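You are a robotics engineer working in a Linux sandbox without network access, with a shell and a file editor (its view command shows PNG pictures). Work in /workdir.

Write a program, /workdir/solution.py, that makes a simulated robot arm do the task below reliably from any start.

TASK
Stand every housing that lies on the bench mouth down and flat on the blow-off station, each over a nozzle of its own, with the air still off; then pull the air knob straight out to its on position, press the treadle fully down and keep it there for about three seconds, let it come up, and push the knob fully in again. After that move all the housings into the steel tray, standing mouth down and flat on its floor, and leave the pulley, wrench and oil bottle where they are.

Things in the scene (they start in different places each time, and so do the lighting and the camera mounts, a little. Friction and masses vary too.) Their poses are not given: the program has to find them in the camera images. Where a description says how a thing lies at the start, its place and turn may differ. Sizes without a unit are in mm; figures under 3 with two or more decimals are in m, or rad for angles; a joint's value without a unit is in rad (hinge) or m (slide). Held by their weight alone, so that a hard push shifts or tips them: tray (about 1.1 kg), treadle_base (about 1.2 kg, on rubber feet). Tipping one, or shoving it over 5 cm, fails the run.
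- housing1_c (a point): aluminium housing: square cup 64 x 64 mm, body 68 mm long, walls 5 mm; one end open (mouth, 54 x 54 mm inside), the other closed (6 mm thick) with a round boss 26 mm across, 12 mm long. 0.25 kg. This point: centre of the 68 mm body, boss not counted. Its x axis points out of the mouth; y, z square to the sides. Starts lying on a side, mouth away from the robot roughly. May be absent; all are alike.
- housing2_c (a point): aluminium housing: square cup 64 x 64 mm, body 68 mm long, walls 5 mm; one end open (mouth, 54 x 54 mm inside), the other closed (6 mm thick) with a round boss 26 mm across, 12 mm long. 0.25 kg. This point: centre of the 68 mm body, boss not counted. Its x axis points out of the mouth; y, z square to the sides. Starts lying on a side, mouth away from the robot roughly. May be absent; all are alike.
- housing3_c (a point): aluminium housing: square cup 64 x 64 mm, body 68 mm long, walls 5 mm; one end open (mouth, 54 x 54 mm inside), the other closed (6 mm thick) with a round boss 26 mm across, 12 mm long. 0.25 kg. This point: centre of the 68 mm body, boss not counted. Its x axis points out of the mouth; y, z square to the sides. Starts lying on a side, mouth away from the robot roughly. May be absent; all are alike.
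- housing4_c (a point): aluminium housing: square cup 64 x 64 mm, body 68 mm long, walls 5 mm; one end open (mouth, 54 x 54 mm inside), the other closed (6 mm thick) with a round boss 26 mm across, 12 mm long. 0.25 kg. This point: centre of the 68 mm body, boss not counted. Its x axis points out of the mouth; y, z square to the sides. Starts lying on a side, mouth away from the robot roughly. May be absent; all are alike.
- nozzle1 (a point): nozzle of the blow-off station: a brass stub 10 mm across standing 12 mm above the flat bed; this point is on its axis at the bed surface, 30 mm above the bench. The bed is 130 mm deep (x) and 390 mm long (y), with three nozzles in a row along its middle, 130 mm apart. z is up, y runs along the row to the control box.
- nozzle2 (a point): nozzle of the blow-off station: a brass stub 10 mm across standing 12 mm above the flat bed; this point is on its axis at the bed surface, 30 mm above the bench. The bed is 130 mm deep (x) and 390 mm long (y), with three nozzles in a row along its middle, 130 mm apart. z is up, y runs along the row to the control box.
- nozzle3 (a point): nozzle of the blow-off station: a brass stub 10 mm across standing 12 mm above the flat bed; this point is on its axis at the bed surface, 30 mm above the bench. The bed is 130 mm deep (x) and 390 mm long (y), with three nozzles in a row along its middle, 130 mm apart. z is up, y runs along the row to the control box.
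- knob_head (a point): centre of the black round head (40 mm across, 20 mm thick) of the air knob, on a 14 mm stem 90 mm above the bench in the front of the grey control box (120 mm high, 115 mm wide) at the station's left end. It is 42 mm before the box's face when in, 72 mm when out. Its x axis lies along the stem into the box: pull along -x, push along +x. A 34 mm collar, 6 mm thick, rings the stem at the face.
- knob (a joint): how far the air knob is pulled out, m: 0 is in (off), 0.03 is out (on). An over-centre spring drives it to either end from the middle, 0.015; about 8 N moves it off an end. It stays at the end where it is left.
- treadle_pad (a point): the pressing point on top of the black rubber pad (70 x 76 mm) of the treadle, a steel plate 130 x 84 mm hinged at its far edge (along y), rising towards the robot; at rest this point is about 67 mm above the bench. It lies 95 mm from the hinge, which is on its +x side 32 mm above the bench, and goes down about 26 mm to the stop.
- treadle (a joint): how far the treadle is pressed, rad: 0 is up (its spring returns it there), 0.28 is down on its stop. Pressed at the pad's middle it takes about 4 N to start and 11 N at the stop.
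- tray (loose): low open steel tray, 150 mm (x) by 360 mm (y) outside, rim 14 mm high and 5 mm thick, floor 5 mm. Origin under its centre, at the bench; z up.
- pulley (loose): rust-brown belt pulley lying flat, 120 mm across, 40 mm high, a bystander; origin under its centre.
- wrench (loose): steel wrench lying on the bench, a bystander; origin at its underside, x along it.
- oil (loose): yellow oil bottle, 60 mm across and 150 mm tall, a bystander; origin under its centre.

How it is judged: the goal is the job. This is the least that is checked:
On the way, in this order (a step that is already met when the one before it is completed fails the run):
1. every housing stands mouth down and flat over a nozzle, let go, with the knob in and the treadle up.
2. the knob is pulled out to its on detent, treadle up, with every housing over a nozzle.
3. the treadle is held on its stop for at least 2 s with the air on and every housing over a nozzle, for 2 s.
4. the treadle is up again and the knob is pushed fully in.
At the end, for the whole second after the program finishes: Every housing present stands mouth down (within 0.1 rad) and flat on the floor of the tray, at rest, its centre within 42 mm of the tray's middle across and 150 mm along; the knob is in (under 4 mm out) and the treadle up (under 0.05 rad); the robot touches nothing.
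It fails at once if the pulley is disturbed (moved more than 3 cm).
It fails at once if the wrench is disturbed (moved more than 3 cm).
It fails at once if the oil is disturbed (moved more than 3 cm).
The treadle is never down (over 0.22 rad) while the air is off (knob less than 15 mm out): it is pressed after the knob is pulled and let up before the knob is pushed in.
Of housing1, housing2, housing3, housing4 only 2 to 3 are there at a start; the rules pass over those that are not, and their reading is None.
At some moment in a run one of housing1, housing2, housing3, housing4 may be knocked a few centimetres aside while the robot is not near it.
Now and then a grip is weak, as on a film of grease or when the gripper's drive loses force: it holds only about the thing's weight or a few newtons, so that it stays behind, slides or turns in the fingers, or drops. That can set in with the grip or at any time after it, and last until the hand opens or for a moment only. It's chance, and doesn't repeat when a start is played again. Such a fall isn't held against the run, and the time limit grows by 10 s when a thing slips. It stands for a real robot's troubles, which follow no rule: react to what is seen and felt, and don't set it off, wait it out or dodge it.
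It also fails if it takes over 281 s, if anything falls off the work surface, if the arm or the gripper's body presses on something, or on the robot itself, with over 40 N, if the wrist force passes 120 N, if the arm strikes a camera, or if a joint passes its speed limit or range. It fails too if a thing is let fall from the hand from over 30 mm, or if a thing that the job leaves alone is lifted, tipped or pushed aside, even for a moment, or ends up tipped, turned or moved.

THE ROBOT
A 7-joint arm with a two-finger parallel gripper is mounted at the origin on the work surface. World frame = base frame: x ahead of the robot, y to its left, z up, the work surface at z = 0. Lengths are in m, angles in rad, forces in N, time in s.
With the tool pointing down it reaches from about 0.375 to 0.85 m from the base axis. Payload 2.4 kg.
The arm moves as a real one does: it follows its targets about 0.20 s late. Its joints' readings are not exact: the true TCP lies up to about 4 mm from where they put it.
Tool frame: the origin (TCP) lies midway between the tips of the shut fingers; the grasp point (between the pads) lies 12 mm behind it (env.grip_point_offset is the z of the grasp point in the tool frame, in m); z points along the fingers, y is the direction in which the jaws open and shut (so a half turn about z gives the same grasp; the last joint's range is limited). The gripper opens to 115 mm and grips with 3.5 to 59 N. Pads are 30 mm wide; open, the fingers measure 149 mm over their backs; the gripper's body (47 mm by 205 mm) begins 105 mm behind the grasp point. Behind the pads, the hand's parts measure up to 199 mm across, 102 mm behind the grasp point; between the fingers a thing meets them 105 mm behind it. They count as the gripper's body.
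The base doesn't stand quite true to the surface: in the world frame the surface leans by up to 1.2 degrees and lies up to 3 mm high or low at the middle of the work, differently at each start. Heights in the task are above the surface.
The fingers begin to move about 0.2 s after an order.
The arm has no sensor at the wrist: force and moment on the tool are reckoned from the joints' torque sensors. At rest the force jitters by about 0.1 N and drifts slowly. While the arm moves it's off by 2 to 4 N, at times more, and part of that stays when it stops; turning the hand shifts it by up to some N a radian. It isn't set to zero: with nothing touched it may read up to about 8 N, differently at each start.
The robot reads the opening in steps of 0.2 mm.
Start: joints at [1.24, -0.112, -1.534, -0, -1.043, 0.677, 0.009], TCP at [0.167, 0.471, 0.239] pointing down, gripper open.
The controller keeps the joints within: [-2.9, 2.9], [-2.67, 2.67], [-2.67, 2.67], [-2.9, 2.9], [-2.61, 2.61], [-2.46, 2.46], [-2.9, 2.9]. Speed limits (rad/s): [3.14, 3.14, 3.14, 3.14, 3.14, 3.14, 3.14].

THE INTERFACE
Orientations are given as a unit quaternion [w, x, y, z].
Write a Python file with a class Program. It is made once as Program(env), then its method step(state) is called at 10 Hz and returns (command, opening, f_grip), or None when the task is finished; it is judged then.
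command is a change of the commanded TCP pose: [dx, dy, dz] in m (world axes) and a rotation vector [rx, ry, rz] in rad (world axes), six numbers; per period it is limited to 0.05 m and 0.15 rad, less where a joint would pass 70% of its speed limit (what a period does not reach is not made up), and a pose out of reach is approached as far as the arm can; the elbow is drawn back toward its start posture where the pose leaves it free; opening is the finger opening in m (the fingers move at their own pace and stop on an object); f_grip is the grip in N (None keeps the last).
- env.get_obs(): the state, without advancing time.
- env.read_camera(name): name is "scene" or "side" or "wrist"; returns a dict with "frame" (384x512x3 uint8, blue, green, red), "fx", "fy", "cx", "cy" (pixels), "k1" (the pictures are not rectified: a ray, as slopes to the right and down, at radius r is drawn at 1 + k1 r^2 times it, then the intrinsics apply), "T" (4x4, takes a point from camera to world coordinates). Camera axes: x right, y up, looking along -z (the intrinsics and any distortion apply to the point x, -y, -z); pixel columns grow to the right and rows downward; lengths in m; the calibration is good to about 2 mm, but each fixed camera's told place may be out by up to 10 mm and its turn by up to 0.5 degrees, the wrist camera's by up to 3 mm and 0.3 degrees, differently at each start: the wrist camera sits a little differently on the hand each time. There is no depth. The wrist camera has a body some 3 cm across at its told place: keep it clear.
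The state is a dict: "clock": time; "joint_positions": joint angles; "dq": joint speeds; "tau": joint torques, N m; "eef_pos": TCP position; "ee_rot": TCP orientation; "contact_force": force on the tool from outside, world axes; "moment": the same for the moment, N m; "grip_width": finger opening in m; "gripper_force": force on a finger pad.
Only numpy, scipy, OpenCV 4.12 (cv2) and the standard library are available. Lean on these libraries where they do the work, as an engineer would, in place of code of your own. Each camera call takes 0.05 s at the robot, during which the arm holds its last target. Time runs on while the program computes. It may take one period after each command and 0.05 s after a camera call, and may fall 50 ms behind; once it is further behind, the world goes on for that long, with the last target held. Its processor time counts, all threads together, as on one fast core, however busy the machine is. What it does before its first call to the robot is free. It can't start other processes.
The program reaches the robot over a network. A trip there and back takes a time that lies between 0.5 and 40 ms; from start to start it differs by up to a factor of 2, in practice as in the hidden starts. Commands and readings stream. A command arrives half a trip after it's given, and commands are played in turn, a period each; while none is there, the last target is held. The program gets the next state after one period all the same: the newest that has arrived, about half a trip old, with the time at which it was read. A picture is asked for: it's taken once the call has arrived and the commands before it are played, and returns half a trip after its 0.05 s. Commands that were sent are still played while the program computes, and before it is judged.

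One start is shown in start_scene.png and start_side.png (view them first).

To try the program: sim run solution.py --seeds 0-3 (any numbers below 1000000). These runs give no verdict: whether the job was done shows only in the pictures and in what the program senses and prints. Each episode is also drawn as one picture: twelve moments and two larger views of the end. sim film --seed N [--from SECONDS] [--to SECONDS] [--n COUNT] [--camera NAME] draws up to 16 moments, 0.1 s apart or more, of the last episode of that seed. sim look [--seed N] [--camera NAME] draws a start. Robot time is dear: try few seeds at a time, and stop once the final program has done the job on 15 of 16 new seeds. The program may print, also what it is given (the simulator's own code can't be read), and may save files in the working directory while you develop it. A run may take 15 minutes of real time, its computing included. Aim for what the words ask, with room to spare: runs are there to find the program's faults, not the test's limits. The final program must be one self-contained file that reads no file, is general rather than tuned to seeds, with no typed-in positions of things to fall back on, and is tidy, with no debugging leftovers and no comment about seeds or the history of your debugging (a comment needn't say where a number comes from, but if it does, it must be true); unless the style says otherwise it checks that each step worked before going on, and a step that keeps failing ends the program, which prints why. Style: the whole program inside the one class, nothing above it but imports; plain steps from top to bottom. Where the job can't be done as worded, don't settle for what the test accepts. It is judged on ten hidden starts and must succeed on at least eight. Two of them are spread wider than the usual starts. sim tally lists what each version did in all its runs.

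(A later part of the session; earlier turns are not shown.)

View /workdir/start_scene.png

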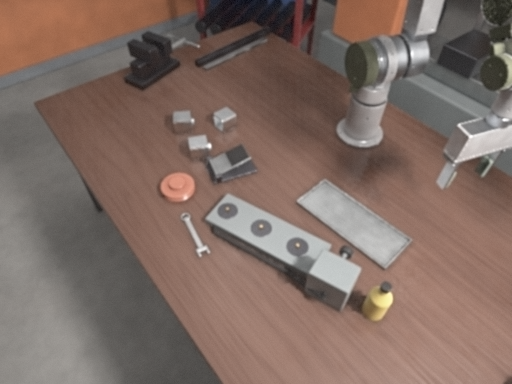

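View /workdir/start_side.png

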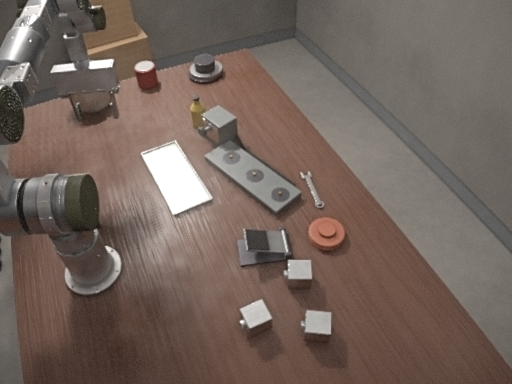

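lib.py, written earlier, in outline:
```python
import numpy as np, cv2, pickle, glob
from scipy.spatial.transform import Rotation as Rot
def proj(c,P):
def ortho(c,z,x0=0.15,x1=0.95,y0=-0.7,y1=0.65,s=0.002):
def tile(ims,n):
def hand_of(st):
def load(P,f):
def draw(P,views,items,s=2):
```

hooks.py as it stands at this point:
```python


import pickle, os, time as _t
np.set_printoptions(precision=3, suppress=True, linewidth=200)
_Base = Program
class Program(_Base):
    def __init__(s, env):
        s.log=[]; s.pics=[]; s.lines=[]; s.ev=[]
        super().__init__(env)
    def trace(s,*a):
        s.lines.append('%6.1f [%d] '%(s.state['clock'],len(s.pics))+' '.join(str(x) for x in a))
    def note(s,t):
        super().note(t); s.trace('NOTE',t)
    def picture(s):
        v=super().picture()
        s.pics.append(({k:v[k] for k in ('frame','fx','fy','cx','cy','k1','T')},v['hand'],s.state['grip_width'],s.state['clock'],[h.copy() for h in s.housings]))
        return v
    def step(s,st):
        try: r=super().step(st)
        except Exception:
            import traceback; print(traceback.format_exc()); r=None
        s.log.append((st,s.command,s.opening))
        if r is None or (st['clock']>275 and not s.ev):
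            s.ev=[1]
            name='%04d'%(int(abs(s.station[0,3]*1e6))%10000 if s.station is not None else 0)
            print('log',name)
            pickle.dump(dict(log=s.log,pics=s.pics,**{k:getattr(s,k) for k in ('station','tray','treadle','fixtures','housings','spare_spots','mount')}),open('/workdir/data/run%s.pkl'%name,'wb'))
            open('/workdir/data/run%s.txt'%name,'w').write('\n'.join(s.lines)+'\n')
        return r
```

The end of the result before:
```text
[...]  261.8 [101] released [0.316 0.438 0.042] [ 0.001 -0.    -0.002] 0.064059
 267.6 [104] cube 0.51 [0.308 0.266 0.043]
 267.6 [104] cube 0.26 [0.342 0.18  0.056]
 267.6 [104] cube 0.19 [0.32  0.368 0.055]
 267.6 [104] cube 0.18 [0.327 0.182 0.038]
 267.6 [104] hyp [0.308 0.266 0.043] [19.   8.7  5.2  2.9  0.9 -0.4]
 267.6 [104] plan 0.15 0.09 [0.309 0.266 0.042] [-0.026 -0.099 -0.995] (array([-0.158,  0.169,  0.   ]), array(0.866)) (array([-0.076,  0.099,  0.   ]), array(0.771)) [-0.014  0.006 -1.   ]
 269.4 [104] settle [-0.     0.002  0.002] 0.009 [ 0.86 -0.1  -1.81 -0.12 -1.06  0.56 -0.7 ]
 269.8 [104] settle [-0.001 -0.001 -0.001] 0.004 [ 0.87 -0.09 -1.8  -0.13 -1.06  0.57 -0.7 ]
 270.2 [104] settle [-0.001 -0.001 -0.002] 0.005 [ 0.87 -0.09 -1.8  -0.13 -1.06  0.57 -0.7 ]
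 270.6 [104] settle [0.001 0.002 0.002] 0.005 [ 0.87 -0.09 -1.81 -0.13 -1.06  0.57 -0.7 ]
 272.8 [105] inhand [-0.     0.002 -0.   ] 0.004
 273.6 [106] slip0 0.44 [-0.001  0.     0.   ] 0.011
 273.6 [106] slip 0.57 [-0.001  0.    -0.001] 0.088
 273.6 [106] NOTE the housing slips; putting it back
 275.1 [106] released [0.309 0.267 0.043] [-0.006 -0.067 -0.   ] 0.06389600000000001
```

```bash
cd /workdir; cat >> lib.py <<'E'
def run(name):
    import importlib,work
    d=pickle.load(open('data/run%s.pkl'%name,'rb'));P=work.Program(None)
    for k,v in d.items():
        if k not in('log','pics'): setattr(P,k,v)
    V=lambda i:P.prepare(dict(d['pics'][i][0]),d['pics'][i][1],d['pics'][i][2])
    return d,P,V
E
cat > show.py <<'E'
from lib import *
import sys
d,P,V=run(sys.argv[1]);ims=[]
for i in eval(sys.argv[2]):
    im=d['pics'][i][0]['frame'].copy()
    if len(sys.argv)>3: im=draw(P,[V(i)],[(P.housing_model,h) for h in d['pics'][i+int(sys.argv[3])][4]],1)[0]
    cv2.putText(im,'%d %.1f'%(i,d['pics'][i][3]),(5,18),0,.6,(0,255,255),2);ims.append(im)
cv2.imwrite('o.png',tile(ims,4 if len(ims)>9 else 3))
E
python3 show.py 5074 "[5,6,7,8,9,10,23,24,25,35,36,37,55,56,57,83]"; cat > sig.py <<'E'
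from lib import *
import sys
d=pickle.load(open('data/run%s.pkl'%sys.argv[1],'rb'));a,b=float(sys.argv[2]),float(sys.argv[3]);k=int(sys.argv[4]) if len(sys.argv)>4 else 1
for st,c,o in [l for l in d['log'] if a<l[0]['clock']<b][::k]:
    print('%.1f'%st['clock'],st['eef_pos'],((st['eef_pos']-c[:3,3])*1000).round(1),st['contact_force'].round(1),st['moment'].round(2),'%.4f %.1f %.3f'%(st['grip_width'],st['gripper_force'],np.abs(st['dq']).max()))
E
python3 sig.py 5074 111 117; echo; python3 sig.py 5074 123 132 2; echo;  python3 sig.py 5074 99.5 104
```

View /workdir/o.png

```text
111.1 [0.4154 0.3878 0.1607] [-48.9   4.2  25.6] [-3.1 -3.8  0.4] [-0.32  0.37  0.23] 0.0874 0.0 0.698
111.2 [0.4297 0.387  0.153 ] [-47.4   4.2  24.5] [-3.8 -3.6  0.5] [-0.26  0.36  0.25] 0.0750 0.0 0.816
111.3 [0.4452 0.3858 0.1441] [-40.1   3.7  20. ] [-3.2 -2.6 -1.1] [-0.2   0.15  0.21] 0.0657 0.0 0.841
111.4 [0.4603 0.3846 0.1352] [-28.    2.6  12.6] [-4.2 -3.9 -1.4] [-0.21  0.1   0.35] 0.0642 0.0 0.767
111.5 [0.4729 0.3833 0.1272] [-15.4   1.3   4.6] [-5.4 -2.1 -1.3] [-0.13  0.09  0.25] 0.0641 0.0 0.600
111.6 [0.4816 0.3823 0.1214] [-6.7  0.3 -1.2] [-5.7 -1.9 -2.5] [-0.13 -0.04  0.27] 0.0641 0.0 0.360
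111.7 [0.4857 0.3819 0.1186] [-2.6 -0.1 -4. ] [-5.8 -1.9 -2.4] [-0.1  -0.02  0.28] 0.0641 0.0 0.167
111.8 [0.487  0.3821 0.1198] [-1.2  0.1 -2.8] [-6.1 -1.3 -1.8] [-0.1   0.02  0.24] 0.0641 0.0 0.071
111.9 [0.4884 0.3826 0.1218] [0.1 0.6 5.6] [-5.1 -1.5 -0.6] [-0.07  0.05  0.23] 0.0641 0.0 0.027
112.0 [0.4886 0.3824 0.1222] [ 0.4  0.4 12.5] [-4.9 -1.8 -0.2] [-0.09  0.1   0.25] 0.0641 0.0 0.012
112.1 [0.489  0.3824 0.1214] [ 0.7  0.4 18.1] [-5.3 -2.2 -0.2] [-0.1   0.1   0.29] 0.0641 0.0 0.027
112.2 [0.4901 0.383  0.119 ] [ 1.8  1.  22.1] [-4.9 -2.  -0.5] [-0.11  0.03  0.29] 0.0641 0.0 0.088
112.3 [0.4901 0.383  0.1124] [ 1.9  1.  22. ] [-4.  -1.6  0.4] [-0.05  0.11  0.23] 0.0641 0.0 0.096
112.4 [0.4889 0.382  0.1043] [ 0.6 -0.  20.3] [-4.4 -2.2 -0.5] [-0.11  0.11  0.27] 0.0641 0.0 0.085
112.5 [0.4889 0.3819 0.0975] [ 0.6 -0.  20. ] [-4.6 -1.2 -0.6] [-0.07  0.08  0.2 ] 0.0641 0.0 0.082
112.6 [0.4889 0.382  0.0911] [ 0.7 -0.  13.5] [-4.5 -0.8 -1. ] [-0.07  0.05  0.16] 0.0641 0.0 0.080
112.7 [0.4889 0.3819 0.0846] [ 0.6 -0.1  7. ] [-3.7 -0.9 -0.4] [-0.05  0.07  0.17] 0.0641 0.0 0.074
112.8 [0.4882 0.3814 0.0792] [-0.  -0.6  1.6] [-4.3 -2.2  0.4] [-0.07  0.19  0.27] 0.0641 0.0 0.035
112.9 [0.4885 0.3816 0.0775] [ 0.2 -0.4 -0.1] [-4.4 -2.5  0.4] [-0.08  0.16  0.3 ] 0.0641 0.0 0.019
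113.0 [0.4891 0.3821 0.0775] [ 0.8  0.1 -0.1] [-4.4 -2.2 -0.2] [-0.09  0.08  0.27] 0.0641 0.0 0.007
113.1 [0.4891 0.382  0.0772] [ 0.8  0.  -0.4] [-4.7 -2.  -0.1] [-0.08  0.11  0.26] 0.0641 0.0 0.003
113.2 [0.489 0.382 0.077] [ 0.7 -0.  -0.6] [-4.9 -1.7 -0.3] [-0.08  0.1   0.25] 0.0641 0.0 0.002
113.3 [0.489  0.382  0.0768] [ 0.7 -0.  -0.8] [-4.7 -1.6 -0.5] [-0.08  0.09  0.24] 0.0641 0.0 0.003
113.4 [0.489  0.382  0.0768] [ 0.7  0.1 -0.8] [-4.7 -1.8 -0.6] [-0.1   0.07  0.25] 0.0641 0.0 0.009
113.5 [0.4889 0.3821 0.0767] [ 0.6  0.2 -0.9] [-4.7 -1.7 -0.7] [-0.09  0.07  0.24] 0.0598 0.0 0.003
113.6 [0.4889 0.3821 0.0767] [ 0.7  0.1 -0.9] [-4.8 -1.7 -0.6] [-0.08  0.07  0.25] 0.0486 0.0 0.003
113.7 [0.4889 0.3827 0.0766] [ 0.6  0.7 -1. ] [-4.6 -0.6 -0.2] [-0.07  0.05  0.06] 0.0396 40.0 0.081
113.8 [0.4889 0.3826 0.0766] [ 3.   0.6 -1. ] [-5.1 -0.9 -0.5] [0.15 0.19 0.16] 0.0396 40.0 0.008
113.9 [0.4889 0.3826 0.0766] [ 5.3  0.5 -1.1] [-5.3 -0.8 -0.5] [0.17 0.22 0.17] 0.0396 40.0 0.004
114.0 [0.4889 0.3826 0.0766] [ 7.7  0.5 -1.2] [-5.3 -0.8  3.5] [0.12 0.24 0.16] 0.0396 40.0 0.012
114.1 [0.4889 0.3827 0.0765] [10.1  0.5 -1.3] [-5.3 -0.9 11.2] [0.08 0.3  0.2 ] 0.0396 40.0 0.034
114.2 [0.489  0.3827 0.0765] [12.5  0.5 -1.4] [-3.7  0.2  9.6] [0.15 0.   0.32] 0.0396 40.0 0.047
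114.3 [0.489  0.3827 0.0765] [14.8  0.5 -1.4] [-0.2 -0.6  7.6] [-0.17 -0.76  0.38] 0.0396 40.0 0.053
114.4 [0.4888 0.3828 0.0765] [17.   0.5 -1.4] [ 3.4 -1.2  6. ] [-0.48 -1.4   0.41] 0.0396 40.0 0.051
114.5 [0.4864 0.3829 0.0766] [17.   0.5 -1.4] [ 2.6 -0.9  5.6] [-0.42 -1.33  0.42] 0.0396 40.0 0.054
114.6 [0.4837 0.3829 0.0766] [16.6  0.4 -1.4] [ 1.8 -0.5  5.3] [-0.31 -1.19  0.43] 0.0396 40.0 0.055
114.7 [0.4807 0.3829 0.0767] [16.   0.4 -1.4] [0.1 0.5 5.5] [-0.18 -0.96  0.38] 0.0396 40.0 0.056
114.8 [0.4776 0.3829 0.0767] [15.2  0.4 -1.4] [-1.4  0.7  6.3] [-0.03 -0.63  0.39] 0.0396 40.0 0.056
114.9 [0.4743 0.383  0.0768] [14.3  0.4 -1.4] [-2.5  1.2  6.8] [ 0.16 -0.32  0.35] 0.0396 40.0 0.057
115.0 [0.471  0.383  0.0768] [13.3  0.4 -1.4] [-4.8  1.8  7.3] [0.34 0.04 0.33] 0.0396 40.0 0.053
115.1 [0.4677 0.383  0.0769] [12.4  0.4 -1.4] [-6.1  2.4  7.8] [0.52 0.36 0.3 ] 0.0396 40.0 0.056
115.2 [0.4645 0.3831 0.0769] [ 9.2  0.4 -1.4] [-7.4  2.4  8.8] [0.61 0.65 0.3 ] 0.0396 40.0 0.052
115.3 [0.4613 0.3831 0.077 ] [ 6.   0.4 -1.3] [-8.1  3.   9.4] [0.69 0.88 0.22] 0.0396 40.0 0.052
115.4 [0.4589 0.3831 0.077 ] [ 3.6  0.5 -1.3] [-7.7  1.7  9.2] [0.68 0.97 0.29] 0.0396 40.0 0.026
115.5 [0.4589 0.3832 0.0771] [ 3.6  0.5 -1.3] [-6.4  1.6  8.8] [0.56 0.7  0.28] 0.0396 40.0 0.011
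115.6 [0.4589 0.3832 0.077 ] [ 3.6  0.5 -1.3] [-6.1  1.3  8.8] [0.51 0.6  0.3 ] 0.0396 40.0 0.004
115.7 [0.4589 0.3832 0.077 ] [ 3.6  0.5 -1.3] [-5.9  1.3  8.8] [0.48 0.57 0.29] 0.0396 40.0 0.002
115.8 [0.4586 0.3816 0.0757] [ 3.3 -1.1 -2.7] [-3.9 -1.  -1. ] [-0.04 -0.01  0.22] 0.0438 0.0 0.038
115.9 [0.4561 0.38   0.074 ] [ 0.9 -2.7 -4.3] [-4.5 -2.6 -0.8] [-0.13  0.1   0.26] 0.0549 0.0 0.025
116.0 [0.4563 0.3811 0.0753] [ 1.  -1.6 -3.1] [-4.6 -2.   0.1] [-0.09  0.1   0.25] 0.0628 0.0 0.018
116.1 [0.4558 0.3819 0.0759] [ 0.5 -0.7 -2.4] [-4.5 -2.3  0.3] [-0.08  0.13  0.3 ] 0.0639 0.0 0.014
116.2 [0.4555 0.3823 0.0764] [ 0.2 -0.3 -7.6] [-4.7 -1.9  0.1] [-0.06  0.12  0.27] 0.0641 0.0 0.010
116.3 [0.4553 0.3826 0.0766] [ -0.   -0.1 -22.4] [-4.5 -1.6  0.2] [-0.06  0.13  0.23] 0.0641 0.0 0.004
116.4 [0.4548 0.3823 0.0772] [ -0.5  -0.3 -40.4] [-4.5 -1.3 -0.4] [-0.06  0.1   0.21] 0.0641 0.0 0.030
116.5 [0.4528 0.3808 0.081 ] [ -2.5  -1.9 -51.6] [-6.1 -1.7 -2.5] [-0.11  0.09  0.24] 0.0641 0.0 0.148
116.6 [0.4538 0.3811 0.0947] [ -1.5  -1.5 -43.6] [-4.6 -2.2 -2.9] [-0.14 -0.07  0.26] 0.0641 0.0 0.207
116.7 [0.4564 0.3832 0.1131] [  3.    0.3 -26.2] [-4.4 -0.9 -1.3] [-0.09 -0.04  0.18] 0.0641 0.0 0.206
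116.8 [0.4573 0.3838 0.1273] [  9.3   0.4 -15. ] [-5.  -1.1  0.4] [-0.07  0.08  0.21] 0.0641 0.0 0.122
116.9 [0.4565 0.3834 0.1339] [ 17.   -0.8 -13. ] [-4.3 -1.1 -0.1] [-0.07  0.05  0.19] 0.0641 0.0 0.128
117.0 [0.4538 0.3831 0.1387] [ 24.5  -2.  -13.8] [-2.8 -0.6 -1.5] [-0.11 -0.06  0.08] 0.0681 0.0 0.332

123.1 [ 0.5127 -0.1655  0.0863] [-0.2  1.1 -1.5] [-6.4 -0.2  0.8] [-0.01  0.25  0.3 ] 0.0005 0.0 0.049
123.3 [ 0.5137 -0.1673  0.0886] [ 0.6  0.4 -0.7] [-6.7 -0.7  0.9] [0.02 0.31 0.34] 0.0005 0.0 0.016
123.5 [ 0.5148 -0.1695  0.0911] [ 1.7 -1.8  1.9] [-6.2 -0.4  0.4] [-0.02  0.21  0.3 ] 0.0005 0.0 0.014
123.7 [ 0.5149 -0.1701  0.0916] [ 1.8 -2.4  2.3] [-5.7 -0.8  0. ] [-0.05  0.19  0.32] 0.0005 0.0 0.005
123.9 [ 0.5148 -0.1701  0.0914] [ 1.7 -2.4  2.1] [-5.5 -0.8  0. ] [-0.06  0.16  0.29] 0.0005 0.0 0.004
124.1 [ 0.5139 -0.1698  0.0913] [ 0.4 -1.   1. ] [-5.8 -0.3  0.4] [-0.01  0.2   0.27] 0.0005 0.0 0.005
124.3 [ 0.5118 -0.1691  0.0895] [-1.3 -1.4  0.2] [-4.2 -0.6 -0.3] [-0.05  0.11  0.22] 0.0005 0.0 0.019
124.5 [ 0.5106 -0.1674  0.0871] [-2.5  0.3 -2.2] [-5.1 -1.2 -0.1] [-0.05  0.17  0.3 ] 0.0005 0.0 0.012
124.7 [ 0.5108 -0.167   0.0866] [-2.3  0.7 -2.7] [-5.4 -0.9  0.3] [-0.03  0.2   0.3 ] 0.0005 0.0 0.004
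124.9 [ 0.5112 -0.1662  0.0866] [-1.2  1.4  1.3] [-5.1 -1.3  0.5] [-0.03  0.2   0.32] 0.0005 0.0 0.011
125.1 [ 0.5123 -0.1658  0.0866] [0.7 1.6 5.2] [-5.7 -1.6  0.5] [-0.05  0.22  0.36] 0.0005 0.0 0.023
125.3 [ 0.5119 -0.1655  0.0843] [1.1 1.6 6.8] [-5.3 -1.6 -0.5] [-0.08  0.17  0.33] 0.0005 0.0 0.043
125.5 [ 0.5121 -0.1656  0.081 ] [2.1 1.3 7.4] [-6.5 -1.5  0.4] [-0.05  0.23  0.39] 0.0005 0.0 0.035
125.7 [ 0.5119 -0.1655  0.0778] [2.6 1.2 8.2] [-6.  -2.6 -0.3] [-0.11  0.16  0.44] 0.0005 0.0 0.030
125.9 [ 0.5108 -0.1651  0.073 ] [2.2 1.4 7.2] [-6.  -1.4 -0. ] [-0.06  0.2   0.35] 0.0005 0.0 0.033
126.1 [ 0.5097 -0.1648  0.0694] [2.  1.5 7.6] [-6.9 -1.   5.1] [0.07 0.57 0.35] 0.0005 2.1 0.038
126.3 [ 0.5083 -0.1644  0.0648] [1.3 1.7 6.9] [-7.5 -2.   6. ] [0.08 0.77 0.42] 0.0005 2.6 0.029
126.5 [ 0.5071 -0.1641  0.061 ] [0.9 1.8 6.9] [-8.4 -1.7  7.5] [0.12 0.94 0.41] 0.0005 3.1 0.028
126.7 [ 0.5062 -0.1638  0.0572] [0.6 1.9 6.7] [-9.3 -1.4  7.7] [0.09 1.   0.42] 0.0005 3.5 0.029
126.9 [ 0.5054 -0.1636  0.0536] [0.6 1.9 6.8] [-9.1 -1.9  8.3] [0.08 1.06 0.44] 0.0005 3.9 0.027
127.1 [ 0.5048 -0.1635  0.0501] [0.6 1.9 6.6] [-8.5 -1.3  9.5] [0.11 1.1  0.41] 0.0005 4.3 0.028
127.3 [ 0.5043 -0.1633  0.0468] [0.7 1.9 6.3] [-7.8 -1.7 10.7] [0.09 1.11 0.38] 0.0005 4.7 0.025
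127.5 [ 0.504  -0.1632  0.0438] [0.9 1.9 6.1] [-8.4 -2.2 11.2] [0.04 1.12 0.45] 0.0005 5.1 0.020
127.7 [ 0.5039 -0.1632  0.0431] [1.  1.8 6. ] [-10.1  -0.8  24.2] [0.28 1.73 0.41] 0.0005 11.6 0.006
127.9 [ 0.5039 -0.1632  0.0429] [0.6 1.9 4.2] [-11.1  -0.2  30.8] [0.44 2.07 0.39] 0.0005 15.0 0.003
128.1 [ 0.5039 -0.1632  0.0429] [0.3 2.  2.4] [-11.3  -0.1  30.9] [0.44 2.08 0.4 ] 0.0005 15.0 0.003
128.3 [ 0.5039 -0.1632  0.0429] [-0.1  2.1  0.6] [-11.2  -0.1  30.9] [0.44 2.09 0.4 ] 0.0005 15.0 0.002
128.5 [ 0.5039 -0.1632  0.0429] [-0.4  2.2 -1.2] [-11.3  -0.   30.8] [0.44 2.07 0.4 ] 0.0005 15.0 0.001
128.7 [ 0.5039 -0.1632  0.043 ] [-0.6  2.2 -2.2] [-10.9  -0.4  26.6] [0.36 1.95 0.41] 0.0005 12.8 0.006
128.9 [ 0.5039 -0.1632  0.0432] [-0.6  2.2 -1.9] [-10.6  -0.7  21.3] [0.29 1.76 0.41] 0.0005 10.2 0.004
129.1 [ 0.5039 -0.1632  0.0433] [-0.4  2.2 -1. ] [-10.4  -0.7  19.8] [0.27 1.7  0.41] 0.0005 9.5 0.003
129.3 [ 0.5039 -0.1632  0.0433] [-0.3  2.1 -0.2] [-10.4  -0.7  19.9] [0.25 1.7  0.4 ] 0.0005 9.5 0.003
129.5 [ 0.5039 -0.1632  0.0433] [-0.1  2.1  0.6] [-10.5  -0.7  19.8] [0.26 1.69 0.4 ] 0.0005 9.5 0.003
129.7 [ 0.504  -0.1632  0.0433] [0.1 2.1 1.4] [-10.5  -0.7  19.9] [0.26 1.69 0.41] 0.0005 9.5 0.001
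129.9 [ 0.504  -0.1632  0.0433] [0.2 2.  2.2] [-10.5  -0.7  19.8] [0.27 1.7  0.41] 0.0005 9.5 0.002
130.1 [ 0.5039 -0.1632  0.0433] [0.4 2.  3. ] [-10.5  -0.6  19.8] [0.26 1.7  0.41] 0.0005 9.5 0.002
130.3 [ 0.5039 -0.1632  0.0433] [0.5 1.9 3.8] [-10.5  -0.6  19.8] [0.26 1.7  0.4 ] 0.0005 9.5 0.003
130.5 [ 0.5039 -0.1632  0.0432] [0.6 1.9 4.1] [-10.9  -0.6  22.8] [0.3  1.81 0.42] 0.0005 10.9 0.003
130.7 [ 0.5039 -0.1632  0.0431] [-1.3  2.4 -5.4] [-11.   -0.6  24.9] [0.34 1.88 0.42] 0.0005 11.9 0.003
130.9 [ 0.5039 -0.1632  0.0431] [ -5.4   3.5 -26.6] [-11.2  -0.5  23.6] [0.31 1.85 0.42] 0.0005 11.4 0.011
131.1 [ 0.505  -0.1635  0.0512] [ -7.6   4.1 -35.6] [-7.6 -1.   5.3] [-0.04  0.82  0.33] 0.0005 3.2 0.150
131.3 [ 0.5104 -0.165   0.0707] [ -2.7   2.7 -23. ] [-5.8 -0.3  1.1] [-0.01  0.23  0.27] 0.0005 0.8 0.156
131.5 [ 0.5134 -0.1659  0.086 ] [  0.3   1.8 -28.9] [-4.5 -1.1 -2.1] [-0.16 -0.    0.27] 0.0005 0.0 0.078
131.7 [ 0.5135 -0.1662  0.1023] [  0.4   1.5 -22.7] [-6.4  1.8 -1. ] [-0.02  0.13  0.15] 0.0005 0.0 0.129
131.9 [ 0.5142 -0.1666  0.1182] [  1.1   1.1 -40.3] [-6.8 -1.1 -2.1] [-0.15  0.07  0.37] 0.0005 0.0 0.090

99.5 [0.5044 0.0957 0.1731] [ -3.5 -23.8  -4. ] [-6.4 -0.5 -5.3] [-1.5   0.08  0.43] 0.0641 39.5 0.383
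99.6 [0.5063 0.1041 0.1728] [ -1.6 -15.4   1.3] [-6.9 -0.4 -4.3] [-1.51 -0.01  0.48] 0.0641 39.5 0.270
99.7 [0.5076 0.111  0.1738] [-0.3 -8.5 17.4] [-6.2 -0.3 -4.7] [-1.52  0.02  0.39] 0.0641 39.5 0.157
99.8 [0.5085 0.115  0.1736] [ 0.6 -4.4 37.9] [-5.7  0.6 -2.9] [-1.44 -0.03  0.4 ] 0.0641 39.5 0.104
99.9 [0.5094 0.1166 0.1688] [ 1.6 -2.9 53.8] [-5.6  1.2 -2.1] [-1.43 -0.03  0.42] 0.0641 39.5 0.157
100.0 [0.511  0.1169 0.1584] [ 3.1 -2.5 58.5] [-4.8  1.6  0.4] [-1.3  -0.14  0.37] 0.0641 39.5 0.241
100.1 [0.5102 0.1178 0.1388] [ 2.3 -1.7 44.4] [-6.5  0.8 -2.4] [-1.5  -0.1   0.46] 0.0641 39.5 0.304
100.2 [0.5088 0.1188 0.1193] [ 0.9 -0.6 25. ] [-6.1  2.4 -3.1] [-1.63 -0.07  0.51] 0.0641 39.5 0.278
100.3 [0.508  0.1191 0.1046] [ 0.1 -0.3 10.3] [-6.9  2.1 -3.5] [-1.67 -0.09  0.54] 0.0641 39.5 0.177
100.4 [0.5079 0.1193 0.0975] [-0.  -0.1  3.2] [-7.   2.2 -3.1] [-1.63 -0.1   0.55] 0.0641 39.5 0.074
100.5 [0.5087 0.1192 0.0955] [ 0.8 -0.2  3.6] [-7.1  2.2 -2.8] [-1.6  -0.15  0.55] 0.0641 39.5 0.033
100.9 [0.5086 0.1193 0.0937] [ 0.7 -0.2  4.3] [-7.7  2.3 -1.8] [-1.53 -0.19  0.59] 0.0641 39.5 0.005
101.0 [0.5087 0.1192 0.0931] [ 0.8 -0.2  6. ] [-7.7  2.1 -1.5] [-1.5  -0.18  0.58] 0.0641 39.5 0.025
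101.1 [0.5086 0.1191 0.0911] [ 0.7 -0.3  6.5] [-8.1  1.9 -0.6] [-1.45 -0.23  0.59] 0.0641 39.5 0.038
101.2 [0.5084 0.1192 0.0888] [ 0.5 -0.2  6.6] [-6.9  1.7 -1.8] [-1.51 -0.15  0.52] 0.0641 39.5 0.043
101.3 [0.5084 0.1194 0.0865] [ 0.5 -0.   6.7] [-6.8  0.8 -2.2] [-1.49 -0.12  0.48] 0.0641 39.5 0.041
101.4 [0.5085 0.1194 0.0841] [ 0.6 -0.1  6.8] [-6.5  0.8 -2.9] [-1.52 -0.09  0.47] 0.0641 39.5 0.041
101.5 [0.5085 0.1194 0.0817] [ 0.6 -0.1  6.8] [-5.5  0.6 -3.1] [-1.54 -0.05  0.4 ] 0.0641 39.5 0.041
101.6 [0.5085 0.1194 0.0793] [ 0.6 -0.1  6.8] [-5.3  1.4 -3.5] [-1.61 -0.02  0.41] 0.0641 39.5 0.042
101.7 [0.5085 0.1193 0.0768] [ 0.6 -0.1  6.8] [-5.8  0.7 -3.3] [-1.55 -0.05  0.42] 0.0641 39.5 0.045
101.8 [0.5085 0.1193 0.0744] [ 0.6 -0.1  6.9] [-7.   0.9 -3.1] [-1.55 -0.1   0.5 ] 0.0641 39.5 0.045
101.9 [0.5085 0.1193 0.072 ] [ 0.6 -0.1  6.9] [-7.2  1.7 -2.8] [-1.57 -0.13  0.55] 0.0641 39.5 0.046
102.0 [0.5085 0.1193 0.0695] [ 0.6 -0.1  6.9] [-6.1  2.6 -3.1] [-1.64 -0.05  0.51] 0.0641 39.5 0.047
102.1 [0.5085 0.1193 0.0671] [ 0.6 -0.1  6.9] [-6.2  2.5 -2.9] [-1.61 -0.09  0.5 ] 0.0641 39.5 0.046
102.2 [0.5085 0.1197 0.0653] [0.6 0.2 7.5] [-5.3  2.   0.9] [-1.06 -0.13  0.42] 0.0641 39.5 0.043
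102.3 [0.5085 0.1207 0.0653] [0. 0. 0.] [-5.2 -0.1  9. ] [-0.02  0.05  0.43] 0.0641 39.5 0.037
102.4 [0.5086 0.1218 0.0653] [ 0.1  1.  -0. ] [-5.1 -1.8 16.7] [0.98 0.15 0.43] 0.0641 39.4 0.033
102.5 [0.5087 0.1224 0.0653] [0.1 1.6 0. ] [-5.6 -2.3 16.1] [0.9  0.24 0.48] 0.0641 39.5 0.017
102.6 [0.5088 0.1228 0.0652] [ 0.2  2.  -0. ] [-5.1 -2.6 15.3] [0.9  0.08 0.36] 0.0641 39.5 0.018
102.7 [0.5088 0.1228 0.0652] [ 0.3  2.  -0. ] [-5.4 -1.8 12.4] [0.52 0.11 0.42] 0.0641 39.5 0.008
102.8 [0.5088 0.1228 0.0652] [ 0.3  2.  -0. ] [-5.7 -1.6 11.2] [0.33 0.12 0.48] 0.0641 39.5 0.004
102.9 [0.5097 0.1216 0.0624] [ 1.2  0.8 -2.8] [-4.1  1.3 -1.2] [-1.21 -0.23  0.28] 0.0683 0.0 0.059
103.0 [0.51   0.1218 0.0633] [ 1.4  1.  -2. ] [-4.6  2.7  0.8] [-0.99 -0.18  0.38] 0.0795 0.0 0.018
103.1 [0.5096 0.1213 0.0633] [ 1.   0.6 -2. ] [-5.3  2.6  0.2] [-1.08 -0.12  0.44] 0.0883 0.0 0.017
103.2 [0.5099 0.1207 0.0637] [ 1.4 -0.  -1.5] [-4.9  2.4  0.6] [-1.08 -0.15  0.41] 0.0898 0.0 0.011
103.3 [0.5096 0.1207 0.0639] [ 1.  -0.  -7.1] [-5.5  2.6  0.7] [-1.03 -0.13  0.45] 0.0900 0.0 0.006
103.4 [0.5094 0.1206 0.0641] [  0.9  -0.1 -21.9] [-5.2  2.1  0.5] [-1.04 -0.14  0.42] 0.0900 0.0 0.010
103.5 [0.5088 0.1209 0.0652] [  0.2   0.1 -39.3] [-5.5  2.1 -0.6] [-1.11 -0.09  0.44] 0.0900 0.0 0.059
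103.6 [0.5085 0.1212 0.0706] [ -0.    0.5 -48.9] [-5.7  0.7 -2. ] [-1.14 -0.06  0.41] 0.0900 0.0 0.177
103.7 [0.5071 0.1226 0.0827] [ -1.4   1.8 -42.6] [-7.2  1.2 -1.8] [-1.14 -0.1   0.52] 0.0900 0.0 0.263
103.8 [0.5078 0.1231 0.0992] [ -0.2   2.3 -26.4] [-6.   1.2 -0.1] [-1.04 -0.14  0.44] 0.0900 0.0 0.270
103.9 [0.5095 0.1225 0.1134] [  2.9   1.7 -13.4] [-6.2  1.  -0.1] [-0.99 -0.15  0.44] 0.0900 0.0 0.173
```

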